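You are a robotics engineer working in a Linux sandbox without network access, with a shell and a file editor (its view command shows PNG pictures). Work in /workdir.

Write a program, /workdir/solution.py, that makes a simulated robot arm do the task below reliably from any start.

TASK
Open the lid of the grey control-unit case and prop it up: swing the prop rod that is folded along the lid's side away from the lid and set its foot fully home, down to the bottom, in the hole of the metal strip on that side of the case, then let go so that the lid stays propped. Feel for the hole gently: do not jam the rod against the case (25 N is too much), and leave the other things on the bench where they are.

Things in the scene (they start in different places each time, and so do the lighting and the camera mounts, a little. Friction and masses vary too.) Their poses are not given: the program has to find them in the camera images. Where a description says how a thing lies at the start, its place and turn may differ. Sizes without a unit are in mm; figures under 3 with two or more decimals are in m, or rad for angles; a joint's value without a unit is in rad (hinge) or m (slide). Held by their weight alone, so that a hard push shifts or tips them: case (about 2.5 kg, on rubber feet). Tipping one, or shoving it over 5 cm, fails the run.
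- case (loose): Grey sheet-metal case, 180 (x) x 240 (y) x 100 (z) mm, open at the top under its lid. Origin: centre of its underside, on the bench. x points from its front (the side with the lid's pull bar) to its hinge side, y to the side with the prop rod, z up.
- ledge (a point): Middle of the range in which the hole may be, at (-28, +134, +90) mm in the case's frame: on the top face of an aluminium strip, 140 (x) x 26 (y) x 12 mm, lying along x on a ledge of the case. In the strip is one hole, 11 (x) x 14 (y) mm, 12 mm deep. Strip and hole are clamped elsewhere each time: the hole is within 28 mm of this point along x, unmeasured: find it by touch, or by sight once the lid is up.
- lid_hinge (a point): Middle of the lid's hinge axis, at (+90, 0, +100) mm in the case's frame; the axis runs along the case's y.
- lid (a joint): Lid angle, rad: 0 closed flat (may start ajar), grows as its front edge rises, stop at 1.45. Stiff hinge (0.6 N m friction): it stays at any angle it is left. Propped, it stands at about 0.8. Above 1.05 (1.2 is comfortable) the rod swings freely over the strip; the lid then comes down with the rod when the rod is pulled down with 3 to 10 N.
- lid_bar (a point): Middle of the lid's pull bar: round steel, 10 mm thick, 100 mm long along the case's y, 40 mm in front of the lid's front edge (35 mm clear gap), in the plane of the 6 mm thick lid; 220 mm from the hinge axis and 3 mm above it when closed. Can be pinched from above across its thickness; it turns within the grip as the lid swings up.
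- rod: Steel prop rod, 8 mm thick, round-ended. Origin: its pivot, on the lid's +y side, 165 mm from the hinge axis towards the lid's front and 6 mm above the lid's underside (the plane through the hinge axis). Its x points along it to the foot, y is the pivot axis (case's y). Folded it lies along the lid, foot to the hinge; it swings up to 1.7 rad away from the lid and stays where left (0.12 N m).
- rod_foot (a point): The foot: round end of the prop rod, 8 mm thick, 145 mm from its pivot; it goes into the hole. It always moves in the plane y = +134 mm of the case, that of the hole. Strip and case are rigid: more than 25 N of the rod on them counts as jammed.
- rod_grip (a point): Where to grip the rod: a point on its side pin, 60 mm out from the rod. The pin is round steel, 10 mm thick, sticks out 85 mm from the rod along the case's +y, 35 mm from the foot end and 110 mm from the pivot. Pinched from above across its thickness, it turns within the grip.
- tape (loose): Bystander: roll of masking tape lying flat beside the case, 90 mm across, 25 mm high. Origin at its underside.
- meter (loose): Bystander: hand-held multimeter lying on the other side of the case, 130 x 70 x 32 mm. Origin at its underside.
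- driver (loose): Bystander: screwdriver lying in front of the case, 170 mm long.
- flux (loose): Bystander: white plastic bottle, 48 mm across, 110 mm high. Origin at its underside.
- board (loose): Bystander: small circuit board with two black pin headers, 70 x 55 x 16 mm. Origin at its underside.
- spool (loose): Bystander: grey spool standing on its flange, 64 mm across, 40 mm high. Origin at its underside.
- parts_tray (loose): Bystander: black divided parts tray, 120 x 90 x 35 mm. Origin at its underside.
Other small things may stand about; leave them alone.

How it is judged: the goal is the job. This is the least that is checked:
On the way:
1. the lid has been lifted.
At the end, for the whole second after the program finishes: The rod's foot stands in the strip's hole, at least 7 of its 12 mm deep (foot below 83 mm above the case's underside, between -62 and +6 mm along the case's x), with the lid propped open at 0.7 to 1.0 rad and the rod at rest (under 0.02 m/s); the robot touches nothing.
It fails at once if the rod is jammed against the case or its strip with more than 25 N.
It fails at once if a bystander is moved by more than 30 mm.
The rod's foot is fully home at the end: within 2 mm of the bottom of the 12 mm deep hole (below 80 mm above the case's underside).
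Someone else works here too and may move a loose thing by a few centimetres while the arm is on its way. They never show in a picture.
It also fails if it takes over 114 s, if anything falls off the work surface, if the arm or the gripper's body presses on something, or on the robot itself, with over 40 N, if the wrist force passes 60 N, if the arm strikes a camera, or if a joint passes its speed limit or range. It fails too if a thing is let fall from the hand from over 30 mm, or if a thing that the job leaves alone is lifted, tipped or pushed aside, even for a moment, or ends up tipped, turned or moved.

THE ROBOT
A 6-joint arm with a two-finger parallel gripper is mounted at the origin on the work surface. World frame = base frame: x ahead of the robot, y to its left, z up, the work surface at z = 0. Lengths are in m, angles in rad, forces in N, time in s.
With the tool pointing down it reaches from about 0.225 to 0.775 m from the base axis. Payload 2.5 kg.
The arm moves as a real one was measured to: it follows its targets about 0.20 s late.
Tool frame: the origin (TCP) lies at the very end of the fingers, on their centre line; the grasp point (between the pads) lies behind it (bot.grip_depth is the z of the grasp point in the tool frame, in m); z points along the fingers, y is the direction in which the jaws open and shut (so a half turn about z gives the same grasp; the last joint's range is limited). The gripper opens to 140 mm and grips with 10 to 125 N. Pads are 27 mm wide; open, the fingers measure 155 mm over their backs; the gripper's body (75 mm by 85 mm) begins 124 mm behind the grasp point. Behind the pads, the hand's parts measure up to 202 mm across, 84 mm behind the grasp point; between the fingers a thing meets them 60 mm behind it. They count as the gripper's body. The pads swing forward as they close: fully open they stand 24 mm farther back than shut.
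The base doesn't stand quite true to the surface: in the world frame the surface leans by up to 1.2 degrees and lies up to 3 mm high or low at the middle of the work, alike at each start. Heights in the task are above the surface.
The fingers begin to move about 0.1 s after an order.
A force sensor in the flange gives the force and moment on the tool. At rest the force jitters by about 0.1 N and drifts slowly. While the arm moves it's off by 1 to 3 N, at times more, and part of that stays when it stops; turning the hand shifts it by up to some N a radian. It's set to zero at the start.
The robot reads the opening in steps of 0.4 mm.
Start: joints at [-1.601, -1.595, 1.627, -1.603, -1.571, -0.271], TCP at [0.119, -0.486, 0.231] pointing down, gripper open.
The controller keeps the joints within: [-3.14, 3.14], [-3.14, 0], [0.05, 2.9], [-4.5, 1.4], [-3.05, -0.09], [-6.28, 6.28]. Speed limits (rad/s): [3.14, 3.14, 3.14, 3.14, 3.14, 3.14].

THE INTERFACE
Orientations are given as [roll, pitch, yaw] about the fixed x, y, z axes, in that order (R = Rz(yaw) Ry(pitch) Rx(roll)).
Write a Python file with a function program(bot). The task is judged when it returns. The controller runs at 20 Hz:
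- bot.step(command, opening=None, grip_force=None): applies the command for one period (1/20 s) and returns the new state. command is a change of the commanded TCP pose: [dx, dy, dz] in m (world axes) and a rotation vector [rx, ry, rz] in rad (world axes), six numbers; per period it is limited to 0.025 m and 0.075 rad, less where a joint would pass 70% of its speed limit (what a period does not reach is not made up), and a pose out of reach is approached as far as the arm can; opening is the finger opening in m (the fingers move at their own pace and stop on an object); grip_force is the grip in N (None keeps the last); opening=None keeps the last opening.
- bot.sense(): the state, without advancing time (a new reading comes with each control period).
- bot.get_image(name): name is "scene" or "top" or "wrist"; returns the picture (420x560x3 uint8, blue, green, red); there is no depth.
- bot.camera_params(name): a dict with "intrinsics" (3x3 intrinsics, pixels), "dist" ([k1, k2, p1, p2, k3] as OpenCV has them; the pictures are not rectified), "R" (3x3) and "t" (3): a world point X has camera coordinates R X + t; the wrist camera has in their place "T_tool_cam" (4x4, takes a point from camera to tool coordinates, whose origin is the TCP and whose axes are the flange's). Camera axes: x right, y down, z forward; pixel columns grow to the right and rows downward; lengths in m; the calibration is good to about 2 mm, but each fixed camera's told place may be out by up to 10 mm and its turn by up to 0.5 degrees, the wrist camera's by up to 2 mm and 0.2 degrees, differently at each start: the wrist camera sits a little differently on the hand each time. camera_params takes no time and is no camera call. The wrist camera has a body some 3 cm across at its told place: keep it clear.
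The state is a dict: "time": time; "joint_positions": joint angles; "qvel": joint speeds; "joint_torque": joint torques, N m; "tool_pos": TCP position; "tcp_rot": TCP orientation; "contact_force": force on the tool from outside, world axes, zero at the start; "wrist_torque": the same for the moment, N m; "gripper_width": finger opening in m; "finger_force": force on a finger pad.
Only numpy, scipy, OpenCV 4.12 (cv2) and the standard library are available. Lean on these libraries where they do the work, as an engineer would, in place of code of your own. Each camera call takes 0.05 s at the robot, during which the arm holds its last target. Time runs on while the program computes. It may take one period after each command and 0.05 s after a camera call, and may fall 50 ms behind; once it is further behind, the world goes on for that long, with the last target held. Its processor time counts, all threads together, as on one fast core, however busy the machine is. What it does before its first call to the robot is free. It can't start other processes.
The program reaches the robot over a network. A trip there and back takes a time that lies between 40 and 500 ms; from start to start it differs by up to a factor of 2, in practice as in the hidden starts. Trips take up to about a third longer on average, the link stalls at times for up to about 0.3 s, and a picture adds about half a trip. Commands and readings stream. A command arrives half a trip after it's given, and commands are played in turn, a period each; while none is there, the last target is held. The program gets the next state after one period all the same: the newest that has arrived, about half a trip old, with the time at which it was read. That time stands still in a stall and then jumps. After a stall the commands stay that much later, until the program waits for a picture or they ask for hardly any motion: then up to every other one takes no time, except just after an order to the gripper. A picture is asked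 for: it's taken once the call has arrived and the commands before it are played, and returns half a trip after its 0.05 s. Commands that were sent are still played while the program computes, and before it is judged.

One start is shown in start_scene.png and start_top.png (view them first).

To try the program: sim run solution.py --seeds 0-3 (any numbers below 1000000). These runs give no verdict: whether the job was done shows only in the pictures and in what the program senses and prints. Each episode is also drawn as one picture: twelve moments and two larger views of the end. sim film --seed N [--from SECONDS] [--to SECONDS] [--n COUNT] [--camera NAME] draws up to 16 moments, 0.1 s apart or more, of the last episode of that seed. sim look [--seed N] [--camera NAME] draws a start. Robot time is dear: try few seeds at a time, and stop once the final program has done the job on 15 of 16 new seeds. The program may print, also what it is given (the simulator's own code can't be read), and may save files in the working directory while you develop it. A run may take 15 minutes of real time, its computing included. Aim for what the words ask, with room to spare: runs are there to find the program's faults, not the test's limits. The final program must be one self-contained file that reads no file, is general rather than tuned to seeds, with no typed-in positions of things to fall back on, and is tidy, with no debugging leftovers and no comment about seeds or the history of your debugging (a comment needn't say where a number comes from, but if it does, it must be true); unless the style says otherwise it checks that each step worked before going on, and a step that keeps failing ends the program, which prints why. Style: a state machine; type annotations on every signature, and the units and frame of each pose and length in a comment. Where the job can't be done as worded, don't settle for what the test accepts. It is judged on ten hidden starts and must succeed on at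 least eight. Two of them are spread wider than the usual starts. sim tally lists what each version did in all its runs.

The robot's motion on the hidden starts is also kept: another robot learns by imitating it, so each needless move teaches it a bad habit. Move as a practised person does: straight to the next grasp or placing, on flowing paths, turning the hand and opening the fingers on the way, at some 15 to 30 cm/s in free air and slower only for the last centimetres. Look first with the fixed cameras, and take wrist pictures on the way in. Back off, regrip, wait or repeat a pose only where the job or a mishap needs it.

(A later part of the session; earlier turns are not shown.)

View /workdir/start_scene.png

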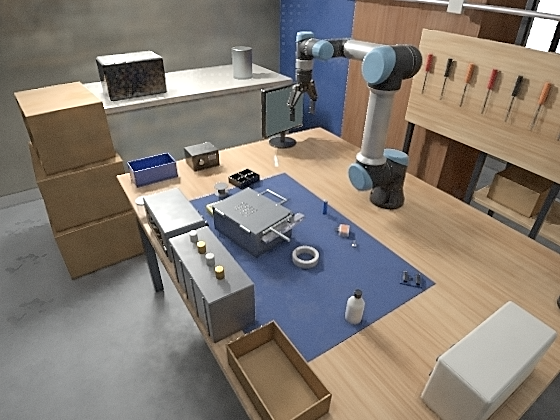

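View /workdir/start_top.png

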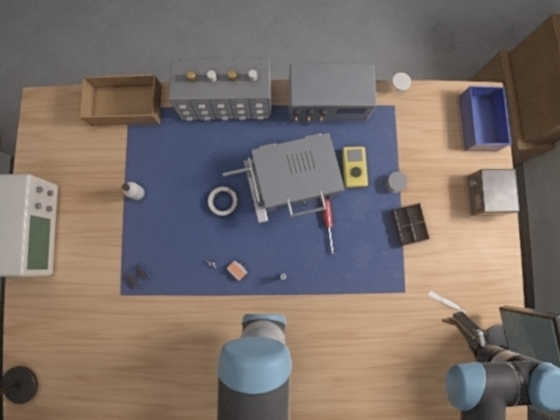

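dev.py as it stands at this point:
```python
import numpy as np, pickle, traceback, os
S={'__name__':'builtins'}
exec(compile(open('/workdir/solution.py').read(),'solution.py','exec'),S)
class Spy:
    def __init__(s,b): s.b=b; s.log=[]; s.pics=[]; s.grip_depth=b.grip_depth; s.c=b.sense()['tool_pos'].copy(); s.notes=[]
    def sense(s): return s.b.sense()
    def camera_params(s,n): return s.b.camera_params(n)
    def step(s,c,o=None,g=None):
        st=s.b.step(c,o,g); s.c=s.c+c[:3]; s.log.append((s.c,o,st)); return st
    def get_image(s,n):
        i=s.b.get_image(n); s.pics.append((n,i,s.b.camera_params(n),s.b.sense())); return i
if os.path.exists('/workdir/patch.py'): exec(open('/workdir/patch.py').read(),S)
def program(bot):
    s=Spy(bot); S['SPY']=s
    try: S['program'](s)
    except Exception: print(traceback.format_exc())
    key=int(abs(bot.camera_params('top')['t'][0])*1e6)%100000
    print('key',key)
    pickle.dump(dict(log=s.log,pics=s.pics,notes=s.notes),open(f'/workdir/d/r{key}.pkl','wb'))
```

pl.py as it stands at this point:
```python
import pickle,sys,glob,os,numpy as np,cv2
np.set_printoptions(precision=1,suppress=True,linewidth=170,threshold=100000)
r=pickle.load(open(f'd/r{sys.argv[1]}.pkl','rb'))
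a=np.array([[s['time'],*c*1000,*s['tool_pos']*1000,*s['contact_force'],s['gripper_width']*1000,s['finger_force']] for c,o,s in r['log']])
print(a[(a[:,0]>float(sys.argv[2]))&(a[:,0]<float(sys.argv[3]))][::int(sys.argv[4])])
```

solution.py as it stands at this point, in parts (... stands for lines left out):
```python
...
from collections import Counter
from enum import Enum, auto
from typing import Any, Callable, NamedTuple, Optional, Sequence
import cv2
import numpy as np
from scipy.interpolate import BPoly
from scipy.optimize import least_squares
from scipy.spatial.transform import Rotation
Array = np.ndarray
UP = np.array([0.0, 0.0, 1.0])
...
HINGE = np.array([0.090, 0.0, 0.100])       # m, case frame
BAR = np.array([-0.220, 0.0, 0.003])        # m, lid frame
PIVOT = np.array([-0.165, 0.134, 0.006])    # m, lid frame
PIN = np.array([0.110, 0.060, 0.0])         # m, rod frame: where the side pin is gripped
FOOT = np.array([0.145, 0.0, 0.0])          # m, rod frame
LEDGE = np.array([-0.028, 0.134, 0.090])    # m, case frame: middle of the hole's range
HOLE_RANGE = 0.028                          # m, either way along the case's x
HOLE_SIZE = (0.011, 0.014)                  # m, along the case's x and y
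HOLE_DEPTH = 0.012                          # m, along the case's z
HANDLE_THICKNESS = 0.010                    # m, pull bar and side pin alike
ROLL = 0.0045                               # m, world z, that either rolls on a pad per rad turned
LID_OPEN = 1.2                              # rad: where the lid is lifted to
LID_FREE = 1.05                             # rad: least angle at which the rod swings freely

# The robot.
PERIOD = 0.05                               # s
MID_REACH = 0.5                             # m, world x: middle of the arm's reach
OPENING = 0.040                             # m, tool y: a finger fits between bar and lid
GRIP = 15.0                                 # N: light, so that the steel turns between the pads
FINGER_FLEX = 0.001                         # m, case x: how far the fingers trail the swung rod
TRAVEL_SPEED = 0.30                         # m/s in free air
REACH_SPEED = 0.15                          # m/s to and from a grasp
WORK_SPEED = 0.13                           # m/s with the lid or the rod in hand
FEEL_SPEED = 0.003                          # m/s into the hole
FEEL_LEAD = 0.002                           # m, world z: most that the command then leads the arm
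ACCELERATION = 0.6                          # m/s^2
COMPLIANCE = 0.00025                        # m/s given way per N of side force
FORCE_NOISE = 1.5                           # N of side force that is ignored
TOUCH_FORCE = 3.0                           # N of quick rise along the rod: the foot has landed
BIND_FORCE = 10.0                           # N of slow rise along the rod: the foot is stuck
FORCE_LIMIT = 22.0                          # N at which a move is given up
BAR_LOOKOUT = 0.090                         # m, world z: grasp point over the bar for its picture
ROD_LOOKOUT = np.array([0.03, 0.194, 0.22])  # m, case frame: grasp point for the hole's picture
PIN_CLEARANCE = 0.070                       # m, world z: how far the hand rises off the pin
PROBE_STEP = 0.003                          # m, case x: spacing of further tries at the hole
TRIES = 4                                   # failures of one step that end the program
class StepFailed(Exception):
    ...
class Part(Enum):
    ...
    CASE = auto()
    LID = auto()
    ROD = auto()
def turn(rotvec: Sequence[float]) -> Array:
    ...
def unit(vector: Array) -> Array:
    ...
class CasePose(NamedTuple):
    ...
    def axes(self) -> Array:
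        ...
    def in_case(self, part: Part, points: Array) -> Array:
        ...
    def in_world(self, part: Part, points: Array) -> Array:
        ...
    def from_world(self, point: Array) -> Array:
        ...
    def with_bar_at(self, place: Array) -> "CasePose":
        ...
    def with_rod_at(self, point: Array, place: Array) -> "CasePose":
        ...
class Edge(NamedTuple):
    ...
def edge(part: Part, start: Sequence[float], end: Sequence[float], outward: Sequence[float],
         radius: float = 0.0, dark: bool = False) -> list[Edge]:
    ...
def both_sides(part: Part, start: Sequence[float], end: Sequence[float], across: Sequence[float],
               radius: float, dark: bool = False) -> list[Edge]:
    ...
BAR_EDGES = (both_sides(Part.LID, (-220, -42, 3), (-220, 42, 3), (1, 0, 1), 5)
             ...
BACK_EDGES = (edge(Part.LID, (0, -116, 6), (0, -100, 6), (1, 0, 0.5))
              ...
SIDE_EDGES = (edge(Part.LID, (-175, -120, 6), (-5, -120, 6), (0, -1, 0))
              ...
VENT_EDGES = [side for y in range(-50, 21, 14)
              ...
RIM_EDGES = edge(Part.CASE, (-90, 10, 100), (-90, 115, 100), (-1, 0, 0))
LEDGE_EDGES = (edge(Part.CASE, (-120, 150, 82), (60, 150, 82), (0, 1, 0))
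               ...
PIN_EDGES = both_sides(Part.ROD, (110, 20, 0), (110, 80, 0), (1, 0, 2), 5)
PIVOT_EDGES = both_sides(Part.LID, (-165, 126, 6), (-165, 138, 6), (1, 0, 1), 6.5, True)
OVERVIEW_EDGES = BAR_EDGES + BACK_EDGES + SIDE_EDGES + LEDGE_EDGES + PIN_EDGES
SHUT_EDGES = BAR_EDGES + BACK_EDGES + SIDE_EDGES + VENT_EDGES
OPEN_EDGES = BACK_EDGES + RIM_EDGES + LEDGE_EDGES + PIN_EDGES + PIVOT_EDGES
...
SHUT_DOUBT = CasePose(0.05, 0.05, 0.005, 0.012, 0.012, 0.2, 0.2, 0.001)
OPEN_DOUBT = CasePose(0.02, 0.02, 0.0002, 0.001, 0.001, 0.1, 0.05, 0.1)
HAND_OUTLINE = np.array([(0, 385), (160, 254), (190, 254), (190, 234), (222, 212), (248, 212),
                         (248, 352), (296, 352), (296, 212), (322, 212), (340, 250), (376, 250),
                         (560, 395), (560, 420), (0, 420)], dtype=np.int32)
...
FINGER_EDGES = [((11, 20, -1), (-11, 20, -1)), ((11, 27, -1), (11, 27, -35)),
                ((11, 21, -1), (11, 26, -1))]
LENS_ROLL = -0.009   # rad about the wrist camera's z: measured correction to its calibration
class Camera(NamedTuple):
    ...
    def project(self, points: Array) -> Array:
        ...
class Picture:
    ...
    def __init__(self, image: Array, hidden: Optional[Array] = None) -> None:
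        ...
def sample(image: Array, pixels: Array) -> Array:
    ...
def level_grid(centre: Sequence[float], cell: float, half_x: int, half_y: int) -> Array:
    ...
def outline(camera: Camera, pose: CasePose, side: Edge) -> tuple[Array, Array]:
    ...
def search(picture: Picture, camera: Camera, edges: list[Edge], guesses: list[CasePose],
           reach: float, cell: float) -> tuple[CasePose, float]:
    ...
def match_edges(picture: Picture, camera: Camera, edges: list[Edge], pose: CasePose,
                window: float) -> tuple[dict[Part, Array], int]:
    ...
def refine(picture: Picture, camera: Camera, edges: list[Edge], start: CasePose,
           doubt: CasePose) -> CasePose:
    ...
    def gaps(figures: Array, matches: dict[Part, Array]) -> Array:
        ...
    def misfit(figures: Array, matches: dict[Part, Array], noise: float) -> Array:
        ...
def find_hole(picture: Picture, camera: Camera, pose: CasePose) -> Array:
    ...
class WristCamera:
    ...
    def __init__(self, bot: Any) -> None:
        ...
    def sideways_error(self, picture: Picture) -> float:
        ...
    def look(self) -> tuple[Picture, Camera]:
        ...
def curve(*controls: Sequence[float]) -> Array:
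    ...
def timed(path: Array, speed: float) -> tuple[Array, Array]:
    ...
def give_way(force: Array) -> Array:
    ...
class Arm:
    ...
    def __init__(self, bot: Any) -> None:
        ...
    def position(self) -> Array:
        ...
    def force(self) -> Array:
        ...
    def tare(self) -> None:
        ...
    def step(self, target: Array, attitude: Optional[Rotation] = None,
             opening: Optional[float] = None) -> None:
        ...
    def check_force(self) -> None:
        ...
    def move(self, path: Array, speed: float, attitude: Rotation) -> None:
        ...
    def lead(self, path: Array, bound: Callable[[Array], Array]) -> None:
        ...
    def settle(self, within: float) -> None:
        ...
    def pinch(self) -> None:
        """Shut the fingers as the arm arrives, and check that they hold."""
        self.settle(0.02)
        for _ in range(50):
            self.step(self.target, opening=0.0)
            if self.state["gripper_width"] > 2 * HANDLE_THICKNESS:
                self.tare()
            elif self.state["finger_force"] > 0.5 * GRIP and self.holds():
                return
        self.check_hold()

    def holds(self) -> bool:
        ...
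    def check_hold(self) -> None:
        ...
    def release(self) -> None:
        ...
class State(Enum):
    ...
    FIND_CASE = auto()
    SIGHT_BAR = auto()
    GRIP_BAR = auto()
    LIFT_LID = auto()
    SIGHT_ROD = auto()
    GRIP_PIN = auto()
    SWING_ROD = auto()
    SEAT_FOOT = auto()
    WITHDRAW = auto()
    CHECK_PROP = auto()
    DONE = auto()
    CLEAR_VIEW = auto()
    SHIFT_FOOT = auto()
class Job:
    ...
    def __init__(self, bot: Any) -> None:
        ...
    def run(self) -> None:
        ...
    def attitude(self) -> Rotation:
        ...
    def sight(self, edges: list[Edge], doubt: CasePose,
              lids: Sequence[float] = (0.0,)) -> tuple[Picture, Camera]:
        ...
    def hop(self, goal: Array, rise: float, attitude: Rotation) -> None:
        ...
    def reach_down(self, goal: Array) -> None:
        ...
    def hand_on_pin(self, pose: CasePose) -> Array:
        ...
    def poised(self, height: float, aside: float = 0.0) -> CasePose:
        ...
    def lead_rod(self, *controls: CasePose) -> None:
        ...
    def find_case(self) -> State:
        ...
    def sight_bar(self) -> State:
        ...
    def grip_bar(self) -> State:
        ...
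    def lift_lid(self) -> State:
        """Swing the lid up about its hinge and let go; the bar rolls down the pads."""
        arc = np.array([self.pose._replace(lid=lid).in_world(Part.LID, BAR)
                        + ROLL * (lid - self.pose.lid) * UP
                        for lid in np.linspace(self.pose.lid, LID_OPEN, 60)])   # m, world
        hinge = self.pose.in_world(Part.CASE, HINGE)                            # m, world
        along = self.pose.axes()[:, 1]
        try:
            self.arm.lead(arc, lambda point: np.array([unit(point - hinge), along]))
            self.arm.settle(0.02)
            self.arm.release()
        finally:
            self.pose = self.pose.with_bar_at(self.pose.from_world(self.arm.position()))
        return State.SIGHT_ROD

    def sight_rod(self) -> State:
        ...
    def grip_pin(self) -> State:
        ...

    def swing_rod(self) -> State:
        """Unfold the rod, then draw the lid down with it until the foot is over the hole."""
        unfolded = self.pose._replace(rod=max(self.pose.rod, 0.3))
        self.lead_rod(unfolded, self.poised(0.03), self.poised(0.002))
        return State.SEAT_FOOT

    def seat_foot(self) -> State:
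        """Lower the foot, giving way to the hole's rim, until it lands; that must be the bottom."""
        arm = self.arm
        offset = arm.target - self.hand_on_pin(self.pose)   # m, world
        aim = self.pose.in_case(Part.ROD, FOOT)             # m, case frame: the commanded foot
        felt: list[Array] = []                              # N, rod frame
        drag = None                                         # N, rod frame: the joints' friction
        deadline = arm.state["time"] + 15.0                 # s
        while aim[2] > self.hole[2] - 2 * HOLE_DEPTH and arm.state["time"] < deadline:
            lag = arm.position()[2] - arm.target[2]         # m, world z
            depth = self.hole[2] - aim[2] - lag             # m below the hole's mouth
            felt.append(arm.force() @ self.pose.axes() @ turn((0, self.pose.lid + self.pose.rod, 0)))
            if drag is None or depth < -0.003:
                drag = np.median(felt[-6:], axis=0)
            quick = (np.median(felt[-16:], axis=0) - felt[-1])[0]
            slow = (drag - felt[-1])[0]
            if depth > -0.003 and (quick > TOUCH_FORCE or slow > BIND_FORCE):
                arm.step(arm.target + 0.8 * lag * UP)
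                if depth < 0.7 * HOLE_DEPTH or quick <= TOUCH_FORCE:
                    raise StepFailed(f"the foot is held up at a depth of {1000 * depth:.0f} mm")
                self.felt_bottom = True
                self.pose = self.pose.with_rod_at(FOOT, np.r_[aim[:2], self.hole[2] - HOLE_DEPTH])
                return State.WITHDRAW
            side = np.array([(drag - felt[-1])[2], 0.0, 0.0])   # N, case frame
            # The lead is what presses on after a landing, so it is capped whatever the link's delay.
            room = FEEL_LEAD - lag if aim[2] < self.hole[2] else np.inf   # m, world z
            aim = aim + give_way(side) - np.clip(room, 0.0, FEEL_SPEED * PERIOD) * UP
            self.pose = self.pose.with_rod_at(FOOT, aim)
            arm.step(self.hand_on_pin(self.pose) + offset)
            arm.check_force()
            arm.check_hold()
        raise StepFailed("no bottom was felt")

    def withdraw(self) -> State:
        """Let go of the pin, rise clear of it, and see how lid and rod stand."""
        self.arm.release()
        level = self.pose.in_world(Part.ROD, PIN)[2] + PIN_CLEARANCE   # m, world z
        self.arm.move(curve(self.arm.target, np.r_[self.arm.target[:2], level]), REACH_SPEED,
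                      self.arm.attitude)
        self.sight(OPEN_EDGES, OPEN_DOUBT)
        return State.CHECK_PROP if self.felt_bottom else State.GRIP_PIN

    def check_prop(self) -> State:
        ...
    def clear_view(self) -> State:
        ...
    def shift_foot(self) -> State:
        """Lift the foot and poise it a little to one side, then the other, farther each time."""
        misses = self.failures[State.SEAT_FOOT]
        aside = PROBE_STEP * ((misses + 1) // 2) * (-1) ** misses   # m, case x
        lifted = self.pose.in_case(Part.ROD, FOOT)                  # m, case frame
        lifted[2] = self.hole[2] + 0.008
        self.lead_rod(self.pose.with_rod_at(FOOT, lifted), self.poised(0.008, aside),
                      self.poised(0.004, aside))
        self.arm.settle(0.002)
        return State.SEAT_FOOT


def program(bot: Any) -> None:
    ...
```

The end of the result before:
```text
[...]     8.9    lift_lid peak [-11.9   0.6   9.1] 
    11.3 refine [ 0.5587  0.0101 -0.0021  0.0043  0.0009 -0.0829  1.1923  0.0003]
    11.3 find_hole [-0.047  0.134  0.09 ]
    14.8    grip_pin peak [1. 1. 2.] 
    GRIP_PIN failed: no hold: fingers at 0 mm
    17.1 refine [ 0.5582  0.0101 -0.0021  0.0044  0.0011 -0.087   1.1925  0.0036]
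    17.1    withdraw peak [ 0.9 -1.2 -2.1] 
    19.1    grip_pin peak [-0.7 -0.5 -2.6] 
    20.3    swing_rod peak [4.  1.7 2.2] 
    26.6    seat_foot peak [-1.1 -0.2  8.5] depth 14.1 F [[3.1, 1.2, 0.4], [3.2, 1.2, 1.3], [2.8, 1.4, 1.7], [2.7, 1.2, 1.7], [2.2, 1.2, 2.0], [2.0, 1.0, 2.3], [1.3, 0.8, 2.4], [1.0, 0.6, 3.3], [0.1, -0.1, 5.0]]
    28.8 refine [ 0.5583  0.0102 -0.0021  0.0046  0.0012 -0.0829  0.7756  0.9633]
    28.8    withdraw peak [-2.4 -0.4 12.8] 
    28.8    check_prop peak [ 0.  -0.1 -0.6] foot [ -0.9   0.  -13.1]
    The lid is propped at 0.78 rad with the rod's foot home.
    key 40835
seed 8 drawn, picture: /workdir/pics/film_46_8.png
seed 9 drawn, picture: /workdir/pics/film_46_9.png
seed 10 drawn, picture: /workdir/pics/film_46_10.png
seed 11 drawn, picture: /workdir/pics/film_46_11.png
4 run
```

```bash
cd /workdir; cp patch.py patch_fault.py; cat > ed.py <<'E'
s=open('solution.py').read()
def rep(a,b):
    global s
    assert s.count(a)==1,a
    s=s.replace(a,b)
a=s.index('    def seat_foot'); b=s.index('    def withdraw')
s=s[:a]+'''    def seat_foot(self) -> State:
        """Lower the foot, giving way to the hole's rim, until it lands; that must be the bottom."""
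        arm = self.arm
        offset = arm.target - self.hand_on_pin(self.pose)   # m, world
        aim = self.pose.in_case(Part.ROD, FOOT)             # m, case frame: the commanded foot
        felt: list[Array] = []                              # N, rod frame
        drag = np.zeros(3)                                  # N, rod frame: the joints' friction
        deadline = arm.state["time"] + 15.0                 # s
        while aim[2] > self.hole[2] - 2 * HOLE_DEPTH and arm.state["time"] < deadline:
            rod_axes = self.pose.axes() @ turn((0.0, self.pose.lid + self.pose.rod, 0.0))
            felt.append(arm.force() @ rod_axes)
            lead = arm.position()[2] - arm.target[2]        # m, world z
            sink = FEEL_SPEED * PERIOD                      # m, case z
            if aim[2] > self.hole[2] - 0.001:
                drag = np.median(felt[-6:], axis=0)
            else:
                landed = (np.median(felt[-16:], axis=0) - felt[-1])[0] > TOUCH_FORCE
                if landed or (drag - felt[-1])[0] > BIND_FORCE:
                    arm.step(arm.target + lead * UP)
                    self.pose = self.pose.with_rod_at(FOOT, aim + lead * UP)
                    depth = self.hole[2] - aim[2] - lead    # m, case z: below the hole's mouth
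                    if not landed or depth < 0.7 * HOLE_DEPTH:
                        raise StepFailed(f"the foot is held up {1000 * depth:.0f} mm deep")
                    self.felt_bottom = True
                    return State.WITHDRAW
                # The lead presses on after a landing, so it is capped whatever the link's delay.
                sink = np.clip(FEEL_LEAD - lead, 0.0, sink)
                aim = aim + give_way(np.array([(felt[-1] - drag)[2], 0.0, 0.0]))
            aim = aim - sink * UP
            self.pose = self.pose.with_rod_at(FOOT, aim)
            arm.step(self.hand_on_pin(self.pose) + offset)
            arm.check_force()
            arm.check_hold()
        raise StepFailed("no bottom was felt")

'''+s[b:]
rep('''        self.arm.settle(0.002)
''','')
rep('''        self.settle(0.02)
''','''        self.settle(0.012)
''')
rep('''            elif self.state["finger_force"] > 0.5 * GRIP and self.holds():
                return
''','''            elif (self.state["finger_force"] > 0.5 * GRIP and self.holds()
                  or self.state["gripper_width"] < 0.4 * HANDLE_THICKNESS):
                break
''')
open('solution.py','w').write(s)
E
python3 ed.py; cp patch0.py patch.py; cat >> patch.py <<'E'
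WORK_SPEED=.018; FORCE_NOISE=.0; ROLL=0; COMPLIANCE=.00018
_l=Job.lift_lid
def l(self):
    n=len(SPY.log); p=self.pose; b=self.arm.bias; _l(self)
    for c,o,s in SPY.log[n::16]:
        g=p.from_world(s['tool_pos']+.0188*UP)-HINGE; F=(s['contact_force']-b)@p.axes(); u=unit(g)
        print(np.round([np.arctan2(g[2],-g[0]),np.hypot(g[0],g[2])*1000-220,g[1]*1000,F@u,F@[u[2],0,-u[0]],F[1]],2))
    return State.SIGHT_ROD
Job.lift_lid=l; Job.grip_pin=lambda s:State.DONE
E
sim run dev.py --seeds 3-4 | grep -v sideways | cut -c1-230; python3 pl.py 42765 3.9 5.3 1
```

```text
seed 3: ran (23.54 s, 0.38 s of it while the program computed)
  peaks (forces smoothed over 0.04 s; joint_speed as a share of its limit): {'wrist_N': 6.88, 'joint_speed': 0.26}
  printed:
    0.4    find_case peak [0. 0. 0.] [ 0.542 -0.144  0.     0.     0.     0.1    0.08   0.   ]
    3.4 refine [ 0.5377 -0.1358  0.0007  0.0017 -0.0002  0.1051  0.0648  0.    ]
    5.1    grip_bar peak [ 0.3 -2.2  0.2] 
    19.6    lift_lid peak [-6.8 -0.2  3.6] 
    [ 0.08 -0.09 -0.01 -0.68  0.89 -0.43]
    [ 0.11  0.02  0.07 -2.24 -5.22 -0.83]
    [ 0.17  0.06  0.03  0.86 -5.18  0.23]
    [ 0.24  0.21  0.03  1.93 -5.68 -0.23]
    [ 0.3   0.44  0.02  2.54 -5.35 -0.16]
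    [ 0.36  0.71  0.04  1.77 -5.53  0.19]
    [ 0.43  1.01  0.06  3.07 -5.39  0.16]
    [ 0.49  1.33  0.08  2.13 -5.82 -0.11]
    [ 0.56  1.69  0.09  3.82 -5.59  0.73]
    [ 0.62  2.06  0.12  4.01 -5.19  0.28]
    [ 0.69  2.51  0.13  3.56 -5.48  0.34]
    [ 0.75  2.92  0.13  3.84 -5.11  0.48]
    [ 0.82  3.4   0.14  4.38 -5.04  0.8 ]
    [ 0.87  3.79  0.16  3.12 -4.62  0.32]
    [ 0.94  4.27  0.16  4.28 -4.82  0.17]
    [ 1.    4.75  0.16  3.7  -4.71  1.05]
    [ 1.06  5.24  0.19  4.1  -4.01  0.45]
    [ 1.13  5.72  0.19  4.66 -4.64  0.38]
    [ 1.19  6.21  0.19  4.19 -3.68 -0.12]
    22.1 refine [ 0.5398 -0.1357  0.0006  0.0011 -0.0006  0.1114  1.1613  0.0309]
    22.1 find_hole [-0.0503  0.134   0.09  ]
    The lid is propped at 1.16 rad with the rod's foot home.
    key 54455
seed 4: ran (22.72 s, 0.38 s of it while the program computed)
  peaks (forces smoothed over 0.04 s; joint_speed as a share of its limit): {'wrist_N': 6.4, 'joint_speed': 0.27}
  printed:
    0.4    find_case peak [0. 0. 0.] [ 0.53  -0.078  0.     0.     0.     0.15   0.08   0.   ]
    3.4 refine [ 0.5375 -0.0757 -0.0017  0.0011  0.0012  0.1476  0.1014  0.    ]
    5.1    grip_bar peak [-3.7  1.   3.5] 
    19.0    lift_lid peak [-7.7  0.4  0.8] 
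    [ 0.12  0.21 -0.    2.22  0.47  0.87]
    [ 0.15  0.38  0.08 -0.22 -6.23 -1.35]
    [ 0.21  0.46  0.05  0.93 -5.97 -0.54]
    [ 0.27  0.6   0.04  2.47 -6.32  0.36]
    [ 0.34  0.8   0.05  2.33 -5.82  0.87]
    [ 0.4   1.06  0.07  2.52 -5.3  -0.19]
    [ 0.47  1.34  0.07  3.32 -5.84 -0.27]
    [ 0.53  1.66  0.06  3.4  -6.79  0.16]
    [ 0.6   2.    0.07  2.69 -6.1   0.53]
    [ 0.66  2.35  0.09  3.44 -6.15 -0.24]
    [ 0.73  2.74  0.08  3.51 -5.64  0.13]
    [ 0.79  3.16  0.09  3.33 -5.22 -0.09]
    [ 0.86  3.57  0.09  3.76 -5.61  0.24]
    [ 0.92  4.01  0.06  4.13 -5.39 -0.25]
    [ 0.98  4.46  0.05  4.09 -6.05 -0.33]
    [ 1.05  4.91  0.05  4.03 -5.69  0.29]
    [ 1.11  5.35  0.04  4.1  -5.02  0.26]
    [ 1.18  5.79  0.03  4.92 -5.48  0.26]
    21.4 refine [ 0.5395 -0.0758 -0.0017  0.0009  0.0012  0.1532  1.1626  0.0082]
    21.4 find_hole [-0.0265  0.134   0.09  ]
    The lid is propped at 1.16 rad with the rod's foot home.
    key 49929
seed 3 drawn, picture: /workdir/pics/film_48_3.png
seed 4 drawn, picture: /workdir/pics/film_48_4.png
2 run
[[   3.9  453.1 -115.   140.1  441.2 -119.   185.7   -0.4   -1.     0.7   40.1    0. ]
 [   4.   453.1 -114.9  132.9  443.4 -118.3  182.8   -0.3   -1.5   -0.5   40.1    0. ]
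 [   4.   453.2 -114.9  125.7  445.4 -117.7  179.5    0.3   -0.6    0.2   40.1    0. ]
 [   4.1  453.2 -114.9  118.9  448.7 -116.6  170.9    0.1   -0.8   -0.4   40.1    0. ]
 [   4.1  453.2 -114.9  113.5  450.4 -116.1  163.4   -0.3   -1.6    0.3   40.1    0. ]
 [   4.2  453.2 -114.9  110.2  451.5 -115.8  156.7   -0.3    0.1    0.5   40.1    0. ]
 [   4.2  453.2 -114.9  108.8  452.1 -115.6  151.     0.5   -1.     0.3   40.1    0. ]
 [   4.3  453.2 -114.9  108.7  452.6 -115.4  144.    -1.1   -0.4   -0.8   40.1    0. ]
 [   4.3  453.2 -114.9  108.7  452.9 -115.3  137.    -0.9   -0.3    0.6   40.1    0. ]
 [   4.4  453.2 -114.9  108.7  453.1 -115.2  130.2   -0.5   -0.1    0.1   40.1    0. ]
 [   4.4  453.2 -114.9  108.7  453.1 -115.1  124.2   -0.    -0.2   -1.1   40.1    0. ]
 [   4.5  453.2 -114.9  108.7  453.1 -115.   119.2    0.1    0.2   -1.5   40.1    0. ]
 [   4.5  453.2 -114.9  108.7  453.1 -115.   116.1   -0.6   -0.6   -0.2   40.1    0. ]
 [   4.6  453.2 -114.9  108.7  453.1 -114.9  113.4   -0.6   -1.     0.1   40.1    0. ]
 [   4.6  453.2 -114.9  108.7  453.2 -114.9  111.2   -0.4   -1.3   -0.2   40.1    0. ]
 [   4.7  453.2 -114.9  108.7  453.2 -114.9  110.4   -0.3   -1.4   -0.1   40.1    0. ]
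 [   4.7  453.2 -114.9  108.7  453.2 -114.9  109.7    0.    -1.7    0.1   37.7    0. ]
 [   4.8  453.2 -114.9  108.7  453.2 -114.9  109.3   -0.1   -1.2    0.1   26.1    0. ]
 [   4.8  453.2 -114.9  108.7  453.2 -114.9  109.1   -0.3   -1.     0.    17.5    0. ]
 [   4.8  453.2 -114.9  108.7  452.8 -115.   108.9  -10.6   -1.8   -2.1    8.6   19.3]
 [   4.9  453.2 -114.9  108.9  452.6 -115.   108.6   -6.2   -1.3    1.6    8.6   19.1]
 [   5.   453.3 -114.9  110.6  452.6 -115.   108.6   -6.3   -1.4    1.7    8.6   19.1]
 [   5.   453.8 -114.9  114.5  452.6 -115.   108.5   -5.7   -1.2    1.3    8.6   19.1]
 [   5.   454.7 -114.9  120.3  452.6 -115.   108.5   -6.1   -1.1    1.6    8.6   19.1]
 [   5.1  455.9 -114.8  126.7  452.6 -115.   108.5   -6.    -0.9    1.6    8.6   19.1]
 [   5.2  457.2 -114.8  133.   452.6 -115.   108.5   -6.    -1.2    1.4    8.6   19.1]
 [   5.2  458.7 -114.7  139.3  452.6 -115.   108.5   -5.5   -1.4    0.3    8.6   19. ]
 [   5.3  460.4 -114.7  145.5  452.5 -114.9  108.7   -3.9   -2.6   -4.9    8.6   18.6]]
```

```bash
cd /workdir; cat > ed.py <<'E'
s=open('solution.py').read()
def rep(a,b):
    global s
    assert s.count(a)==1,a
    s=s.replace(a,b)
rep('''        arc = np.array([self.pose._replace(lid=lid).in_world(Part.LID, BAR)
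                        + ROLL * (lid - self.pose.lid) * UP
                        for lid in np.linspace(self.pose.lid, LID_OPEN, 60)])   # m, world
        hinge = self.pose.in_world(Part.CASE, HINGE)                            # m, world
''','''        turned = np.linspace(0.0, LID_OPEN - self.pose.lid, 60)                # rad
        sunk = ROLL * turned + BAR_SAG * np.tanh(turned / 0.15)                # m, world z
        arc = np.array([self.pose._replace(lid=lid).in_world(Part.LID, BAR)    # m, world
                        for lid in self.pose.lid + turned]) + np.outer(sunk, UP)
        hinge = self.pose.in_world(Part.CASE, HINGE)                           # m, world
''')
rep('''FINGER_FLEX =''','''BAR_SAG = 0.004                             # m, world z: how far the bar trails the lifting hand
FINGER_FLEX =''')
open('solution.py','w').write(s)
E
python3 ed.py; cp patch0.py patch.py; cat >> patch.py <<'E'
_l=Job.lift_lid
def l(self):
    n=len(SPY.log); p=self.pose; b=self.arm.bias; r=_l(self); o=[]
    for c,_,s in SPY.log[n::5]:
        g=p.from_world(s['tool_pos']+.0188*UP)-HINGE; F=(s['contact_force']-b)@p.axes(); o.append(F@unit(g))
    print('radial',np.round(o,1)); return r
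Job.lift_lid=l
_r=Job.run
def r(self): _r(self); SPY.get_image('top')
Job.run=r
E
sim run dev.py --seeds 12-15 | grep -v sideways | cut -c1-230
```

```text
seed 12: ran (22.94 s, 0.47 s of it while the program computed)
  peaks (forces smoothed over 0.04 s; joint_speed as a share of its limit): {'wrist_N': 12.07, 'joint_speed': 0.3}
  printed:
    0.3    find_case peak [0. 0. 0.] [ 0.614 -0.024  0.     0.     0.    -0.1    0.08   0.   ]
    3.7 refine [ 0.6139 -0.0265  0.0017  0.0037 -0.0013 -0.0758  0.0192  0.    ]
    5.4    grip_bar peak [ 3.   0.2 -2. ] 
    8.2    lift_lid peak [  6.3   1.9 -11. ] 
    radial [ -0.4  -0.8  -4.   -2.6  -9.2 -10.  -11.4  -8.2  -7.1  -4.6  -2.7  -0.6]
    10.5 refine [ 0.6151 -0.0267  0.0015  0.0032 -0.0013 -0.0696  1.1979  0.0052]
    10.5 find_hole [-0.0435  0.134   0.09  ]
    12.1    grip_pin peak [-0.  -1.4  1. ] 
    13.3    swing_rod peak [2.2 1.5 6. ] 
    19.4    seat_foot peak [-0.3  2.6  8.6] depth 12.0 F [[2.3, 2.9, 0.8], [2.4, 2.8, 1.7], [1.7, 2.7, 1.7], [1.0, 2.5, 1.7], [1.0, 3.2, 2.6], [0.7, 2.2, 2.5], [0.4, 2.5, 3.2], [0.4, 1.8, 3.3], [-0.3, 2.6, 8.6]]
    21.2 refine [ 0.6141 -0.0268  0.0016  0.0036 -0.0011 -0.0711  0.7765  0.9415]
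    21.2    withdraw peak [-1.1  2.9 11.5] 
    21.2    check_prop peak [-0.   0.1 -0. ] foot [ -1.3   0.  -13.5]
    The lid is propped at 0.78 rad with the rod's foot home.
    key 62601
seed 13: ran (22.36 s, 0.47 s of it while the program computed)
  peaks (forces smoothed over 0.04 s; joint_speed as a share of its limit): {'wrist_N': 13.01, 'joint_speed': 0.27}
  printed:
    0.3    find_case peak [0. 0. 0.] [ 0.608 -0.108  0.     0.     0.     0.     0.08   0.   ]
    3.4 refine [ 0.5926 -0.1223  0.0005  0.0007 -0.0005 -0.0079  0.1354  0.    ]
    5.0    grip_bar peak [ 3.2 -0.1 -1.7] 
    7.6    lift_lid peak [  6.8   0.  -11.3] 
    radial [ -3.4  -3.2  -6.1  -7.8  -9.8 -11.1 -10.8  -6.5  -2.6  -1.4   0.9]
    9.8 refine [ 0.5938 -0.1225  0.0004  0.0005 -0.0004 -0.0004  1.2012  0.0356]
    9.8 find_hole [-0.0508  0.134   0.09  ]
    11.4    grip_pin peak [-0.9 -0.5  2.2] 
    12.7    swing_rod peak [2.8 1.3 5.7] 
    18.7    seat_foot peak [-0.   3.1  8.1] depth 11.9 F [[3.0, 3.0, 0.8], [2.8, 3.0, 1.5], [3.2, 3.2, 0.9], [2.5, 3.8, 1.6], [1.9, 3.4, 2.1], [2.0, 3.5, 2.7], [2.0, 3.6, 2.8], [0.9, 3.0, 3.4], [-0.0, 3.1, 8.1]]
    20.7 refine [ 0.5934 -0.1225  0.0005  0.0006 -0.0008 -0.0013  0.7697  1.0046]
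    20.7    withdraw peak [-0.3  3.4 12.6] 
    20.7    check_prop peak [ 0.2  0.  -0.1] foot [ -2.9   0.  -12.9]
    The lid is propped at 0.77 rad with the rod's foot home.
    key 44288
seed 14: ran (24.47 s, 0.49 s of it while the program computed)
  peaks (forces smoothed over 0.04 s; joint_speed as a share of its limit): {'wrist_N': 12.39, 'joint_speed': 0.31}
  printed:
    0.4    find_case peak [0. 0. 0.] [ 0.548 -0.012  0.     0.     0.    -0.05   0.08   0.   ]
    3.8 refine [ 0.556  -0.0187  0.0004  0.0015 -0.0004 -0.0334  0.0175  0.    ]
    5.6    grip_bar peak [-0.5  1.   2.4] 
    8.6    lift_lid peak [  5.5  -1.2 -11.5] 
    radial [  0.6   0.1  -3.3  -1.6  -4.7  -9.4 -11.6 -11.2  -8.7  -5.3  -2.4   0.5]
    10.9 refine [ 0.5571 -0.0196  0.0003  0.0011 -0.0006 -0.029   1.1999  0.0531]
    10.9 find_hole [-0.0455  0.134   0.09  ]
    12.7    grip_pin peak [-2.3 -0.2  0. ] 
    13.9    swing_rod peak [3.7 0.5 3.3] 
    20.2    seat_foot peak [-0.9  1.3  8.6] depth 12.0 F [[2.7, 2.3, 0.8], [2.0, 1.5, 1.7], [1.6, 2.4, 1.9], [1.6, 2.0, 2.1], [1.1, 2.2, 2.8], [0.3, 2.2, 3.0], [0.6, 1.8, 2.9], [0.3, 1.8, 3.4], [-0.4, 1.6, 4.7]]
    22.6 refine [ 0.5564 -0.0191  0.0001  0.0008 -0.0004 -0.0267  0.7746  0.9544]
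    22.6    withdraw peak [-1.4  1.5 10.8] 
    22.6    check_prop peak [-0.5 -0.1  0.1] foot [ -1.1   0.  -13.5]
    The lid is propped at 0.77 rad with the rod's foot home.
    key 71505
seed 15: ran (22.69 s, 0.44 s of it while the program computed)
  peaks (forces smoothed over 0.04 s; joint_speed as a share of its limit): {'wrist_N': 13.4, 'joint_speed': 0.3}
  printed:
    0.3    find_case peak [0. 0. 0.] [ 0.584 -0.054  0.     0.     0.    -0.1    0.08   0.   ]
    3.4 refine [ 0.5836 -0.0569  0.0008  0.0055 -0.001  -0.085   0.0139  0.    ]
    5.1    grip_bar peak [-1.9 -0.3  1.6] 
    8.2    lift_lid peak [  4.5   1.2 -12.5] 
    radial [  1.8   1.6  -0.7  -0.4  -4.9 -10.6  -9.5 -11.  -11.5  -6.5  -2.5  -0.9   0.5]
    10.5 refine [ 0.5841 -0.0576  0.0008  0.0053 -0.001  -0.0765  1.1994  0.0464]
    10.5 find_hole [-0.024  0.134  0.09 ]
    12.1    grip_pin peak [-1.4  0.  -0. ] 
    13.1    swing_rod peak [3.8 1.7 3.4] 
    19.2    seat_foot peak [-1.1  1.3  8.3] depth 12.0 F [[1.5, 2.7, 2.3], [1.3, 2.4, 2.6], [0.9, 2.3, 3.7], [0.4, 2.1, 3.8], [0.1, 2.2, 4.4], [0.6, 2.1, 4.0], [0.5, 1.7, 3.9], [-0.0, 2.2, 4.4], [-0.7, 1.2, 7.4]]
    21.1 refine [ 0.5826 -0.0578  0.0007  0.0053 -0.0006 -0.0808  0.79    0.8004]
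    21.1    withdraw peak [-1.1  1.9 11.6] 
    21.1    check_prop peak [-0.5 -0.  -0.5] foot [ -0.7   0.  -13.5]
    The lid is propped at 0.79 rad with the rod's foot home.
    key 47203
seed 12 drawn, picture: /workdir/pics/film_52_12.png
seed 13 drawn, picture: /workdir/pics/film_52_13.png
seed 14 drawn, picture: /workdir/pics/film_52_14.png
seed 15 drawn, picture: /workdir/pics/film_52_15.png
4 run
```

```bash
cd /workdir; sed -i 's/^BAR_SAG = 0.004 /BAR_SAG = 0.0025/' solution.py; sim run dev.py --seeds 16-21 | grep -v -E "sideways|grip_pin|swing|drawn" | cut -c1-130
cat > m2.py <<'E'
import pickle,glob,cv2,numpy as np,os,sys
F=sorted(glob.glob('d/r*'),key=os.path.getmtime)[-10:]; print(F)
I=[]
for f in F:
    P=pickle.load(open(f,'rb'))['pics']; I.append(cv2.absdiff(P[0][1],P[-1][1])[60:340,80:480].astype(int)*3+P[0][1][60:340,80:480]//3)
cv2.imwrite('m1.png',np.clip(np.vstack([np.hstack(I[i:i+5]) for i in (0,5)]),0,255).astype(np.uint8))
E
python3 m2.py
```

View /workdir/m1.png

```text
seed 16: ran (24.86 s, 0.47 s of it while the program computed)
  peaks (forces smoothed over 0.04 s; joint_speed as a share of its limit): {'wrist_N': 12.15, 'joint_speed': 0.25}
  printed:
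    0.5    find_case peak [0. 0. 0.] [ 0.608 -0.138  0.     0.     0.     0.05   0.08   0.   ]
    3.7 refine [ 0.6143 -0.1295  0.0012  0.003  -0.0008  0.0215 -0.0023  0.    ]
    5.5    grip_bar peak [-0.2 -0.6 -2.4] 
    8.6    lift_lid peak [-1.4  1.6 -7.6] 
    radial [ 0.2  0.  -2.2 -0.2  0.2 -1.4 -2.6 -2.6 -2.2 -3.  -3.1 -0.7  0.4]
    11.2 refine [ 0.615  -0.1298  0.001   0.0027 -0.0008  0.0229  1.1963  0.0553]
    11.2 find_hole [-0.0213  0.134   0.09  ]
    20.8    seat_foot peak [ 0.  -0.3  8.6] depth 12.0 F [[2.1, 0.2, 2.3], [1.7, 0.1, 3.4], [1.6, -0.5, 3.8], [0.8, -0.2, 4.0], [0
    23.0 refine [ 0.6144 -0.1298  0.0008  0.0025 -0.0004  0.0252  0.7927  0.7749]
    23.0    withdraw peak [-1.5 -0.4 12.2] 
    23.0    check_prop peak [-0.7 -0.9 -1. ] foot [  0.2   0.  -13.3]
    The lid is propped at 0.79 rad with the rod's foot home.
    key 39145
seed 17: ran (22.82 s, 0.47 s of it while the program computed)
  peaks (forces smoothed over 0.04 s; joint_speed as a share of its limit): {'wrist_N': 14.05, 'joint_speed': 0.27}
  printed:
    0.4    find_case peak [0. 0. 0.] [ 0.512 -0.168  0.     0.     0.     0.05   0.08   0.   ]
    3.1 refine [ 0.5185 -0.1822  0.0005  0.001  -0.0002  0.0267  0.0606  0.    ]
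    5.0    grip_bar peak [ 2.8 -0.3 -1.3] 
    7.9    lift_lid peak [-9.2  4.4  0.8] 
    radial [-0.9 -0.8 -2.6  0.   2.8 -1.2  1.6  5.   6.7  6.7  4.9  2.6]
    10.2 refine [ 0.5189 -0.1821  0.0003  0.0008 -0.0002  0.0315  1.1917  0.027 ]
    10.2 find_hole [-0.043  0.134  0.09 ]
    18.9    seat_foot peak [-0.7  1.9  8.1] depth 12.0 F [[2.6, 1.3, 0.2], [2.8, 0.9, 1.2], [2.4, 1.8, 1.2], [2.0, 1.4, 1.9], [1.7
    21.1 refine [ 0.5184 -0.1821  0.0003  0.001  -0.0002  0.032   0.7796  0.9395]
    21.1    withdraw peak [-2.4  2.5 14.3] 
    21.1    check_prop peak [-0.1  0.   0. ] foot [ -1.5   0.  -13.1]
    The lid is propped at 0.78 rad with the rod's foot home.
    key 41517
seed 18: ran (22.53 s, 0.49 s of it while the program computed)
  peaks (forces smoothed over 0.04 s; joint_speed as a share of its limit): {'wrist_N': 12.53, 'joint_speed': 0.28}
  printed:
    0.4    find_case peak [0. 0. 0.] [ 0.59  -0.096  0.     0.     0.    -0.05   0.08   0.   ]
    3.6 refine [ 0.5869 -0.1008  0.001   0.0034 -0.0008 -0.0569  0.0255  0.    ]
    5.2    grip_bar peak [ 1.9 -0.1 -0.4] 
    8.0    lift_lid peak [ 4.2 -0.4 -6.8] 
    radial [-1.7 -2.  -4.1 -0.9 -1.  -0.4 -0.9 -1.  -0.4 -0.7 -0.4 -0.4]
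    10.2 refine [ 0.5888 -0.1011  0.0008  0.003  -0.0008 -0.0478  1.192   0.0224]
    10.2 find_hole [-0.054  0.134  0.09 ]
    18.9    seat_foot peak [-0.6  3.3  7.6] depth 12.0 F [[3.0, 3.5, 0.8], [2.7, 3.0, 1.2], [2.2, 3.3, 1.1], [2.0, 3.5, 1.5], [2.1
    20.9 refine [ 0.5875 -0.1012  0.0008  0.0031 -0.0009 -0.0498  0.7646  1.0186]
    20.9    withdraw peak [-1.6  3.3 12.7] 
    20.9    check_prop peak [-0.1  1.1  0.3] foot [ -1.5   0.  -13.2]
    The lid is propped at 0.76 rad with the rod's foot home.
    key 51509
seed 19: ran (23.86 s, 0.47 s of it while the program computed)
  peaks (forces smoothed over 0.04 s; joint_speed as a share of its limit): {'wrist_N': 11.34, 'joint_speed': 0.29}
  printed:
    0.4    find_case peak [0. 0. 0.] [ 0.602 -0.012  0.     0.     0.    -0.05   0.08   0.   ]
    3.9 refine [ 0.5928 -0.0187 -0.0002  0.0011  0.0002 -0.0801  0.1037  0.    ]
    5.6    grip_bar peak [-3.1  0.3  2. ] 
    8.3    lift_lid peak [-3.5 -0.5 -6.9] 
    radial [ 4.3  4.3  1.   1.7 -0.3 -1.1 -2.1 -3.4 -3.9 -1.5 -0.6]
    10.6 refine [ 0.5934 -0.019  -0.0004  0.0007  0.0003 -0.0755  1.1928  0.0477]
    10.6 find_hole [-0.0382  0.134   0.09  ]
    20.0    seat_foot peak [-0.4  1.3  7.6] depth 11.9 F [[2.1, 2.4, 0.7], [1.4, 1.7, 1.6], [1.7, 2.2, 1.7], [0.8, 2.4, 2.4], [0.4
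    22.1 refine [ 0.5927 -0.0189 -0.0004  0.0008  0.0006 -0.0751  0.7826  0.9004]
    22.1    withdraw peak [-1.2  1.7 12.1] 
    22.1    check_prop peak [ 0.6  0.  -0.1] foot [ -0.8   0.  -13.5]
    The lid is propped at 0.78 rad with the rod's foot home.
    key 63242
seed 20: ran (22.61 s, 0.43 s of it while the program computed)
  peaks (forces smoothed over 0.04 s; joint_speed as a share of its limit): {'wrist_N': 12.1, 'joint_speed': 0.25}
  printed:
    0.4    find_case peak [0. 0. 0.] [ 0.578 -0.168  0.     0.     0.     0.1    0.08   0.   ]
    3.2 refine [ 0.5808 -0.1613  0.0007  0.0029 -0.0003  0.0833  0.006   0.    ]
    4.9    grip_bar peak [-1.5 -0.1  1.8] 
    7.9    lift_lid peak [ 0.9  0.8 -9.3] 
    radial [ 0.3  0.1 -0.5  2.6  1.6 -0.4 -1.1 -5.3 -4.4 -3.3  0.9  1. ]
    10.1 refine [ 0.5827 -0.1617  0.0005  0.0026 -0.0004  0.0902  1.1865  0.009 ]
    10.1 find_hole [-0.033  0.134  0.09 ]
    19.0    seat_foot peak [-0.2  2.7  7.6] depth 12.0 F [[2.1, 1.8, 1.3], [1.8, 2.7, 1.5], [0.8, 2.8, 2.1], [0.8, 2.3, 2.4], [0.8
    20.9 refine [ 0.5816 -0.1617  0.0004  0.0023 -0.      0.0895  0.7861  0.8615]
    20.9    withdraw peak [-0.7  3.2 11.9] 
    20.9    check_prop peak [ 0.4 -0.7 -0.2] foot [ -0.5   0.  -13.6]
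    The lid is propped at 0.79 rad with the rod's foot home.
    key 82432
seed 21: ran (21.73 s, 0.5 s of it while the program computed)
  peaks (forces smoothed over 0.04 s; joint_speed as a share of its limit): {'wrist_N': 12.7, 'joint_speed': 0.28}
  printed:
    0.3    find_case peak [0. 0. 0.] [ 0.554 -0.186  0.     0.     0.    -0.05   0.08   0.   ]
    3.1 refine [ 0.541  -0.1888 -0.0006  0.0025 -0.     -0.0679  0.1468  0.    ]
    4.6    grip_bar peak [-2.5  0.5 -0.3] 
    7.1    lift_lid peak [-2.7 -0.8 -7.4] 
    radial [ 1.9  1.3 -0.9  1.6  0.9 -1.6  0.2  0.1 -1.  -0.6]
    9.4 refine [ 0.5417 -0.1893 -0.0008  0.0023  0.0001 -0.0644  1.1882  0.0279]
    9.4 find_hole [-0.0203  0.134   0.09  ]
    18.3    seat_foot peak [-0.9  0.9  9.7] depth 12.0 F [[2.0, 1.4, 2.2], [1.8, 1.5, 2.8], [1.8, 0.9, 3.3], [0.9, 1.0, 3.9], [0.8
    20.1 refine [ 0.5415 -0.1892 -0.0007  0.0027  0.0003 -0.0647  0.795   0.7757]
    20.1    withdraw peak [-1.4  1.2 12.6] 
    20.1    check_prop peak [ 0.7 -0.1  0.4] foot [ -1.   0. -13.]
    The lid is propped at 0.80 rad with the rod's foot home.
    key 58051
6 run
['d/r44288.pkl', 'd/r62601.pkl', 'd/r71505.pkl', 'd/r47203.pkl', 'd/r41517.pkl', 'd/r39145.pkl', 'd/r51509.pkl', 'd/r63242.pkl', 'd/r82432.pkl', 'd/r58051.pkl']
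```

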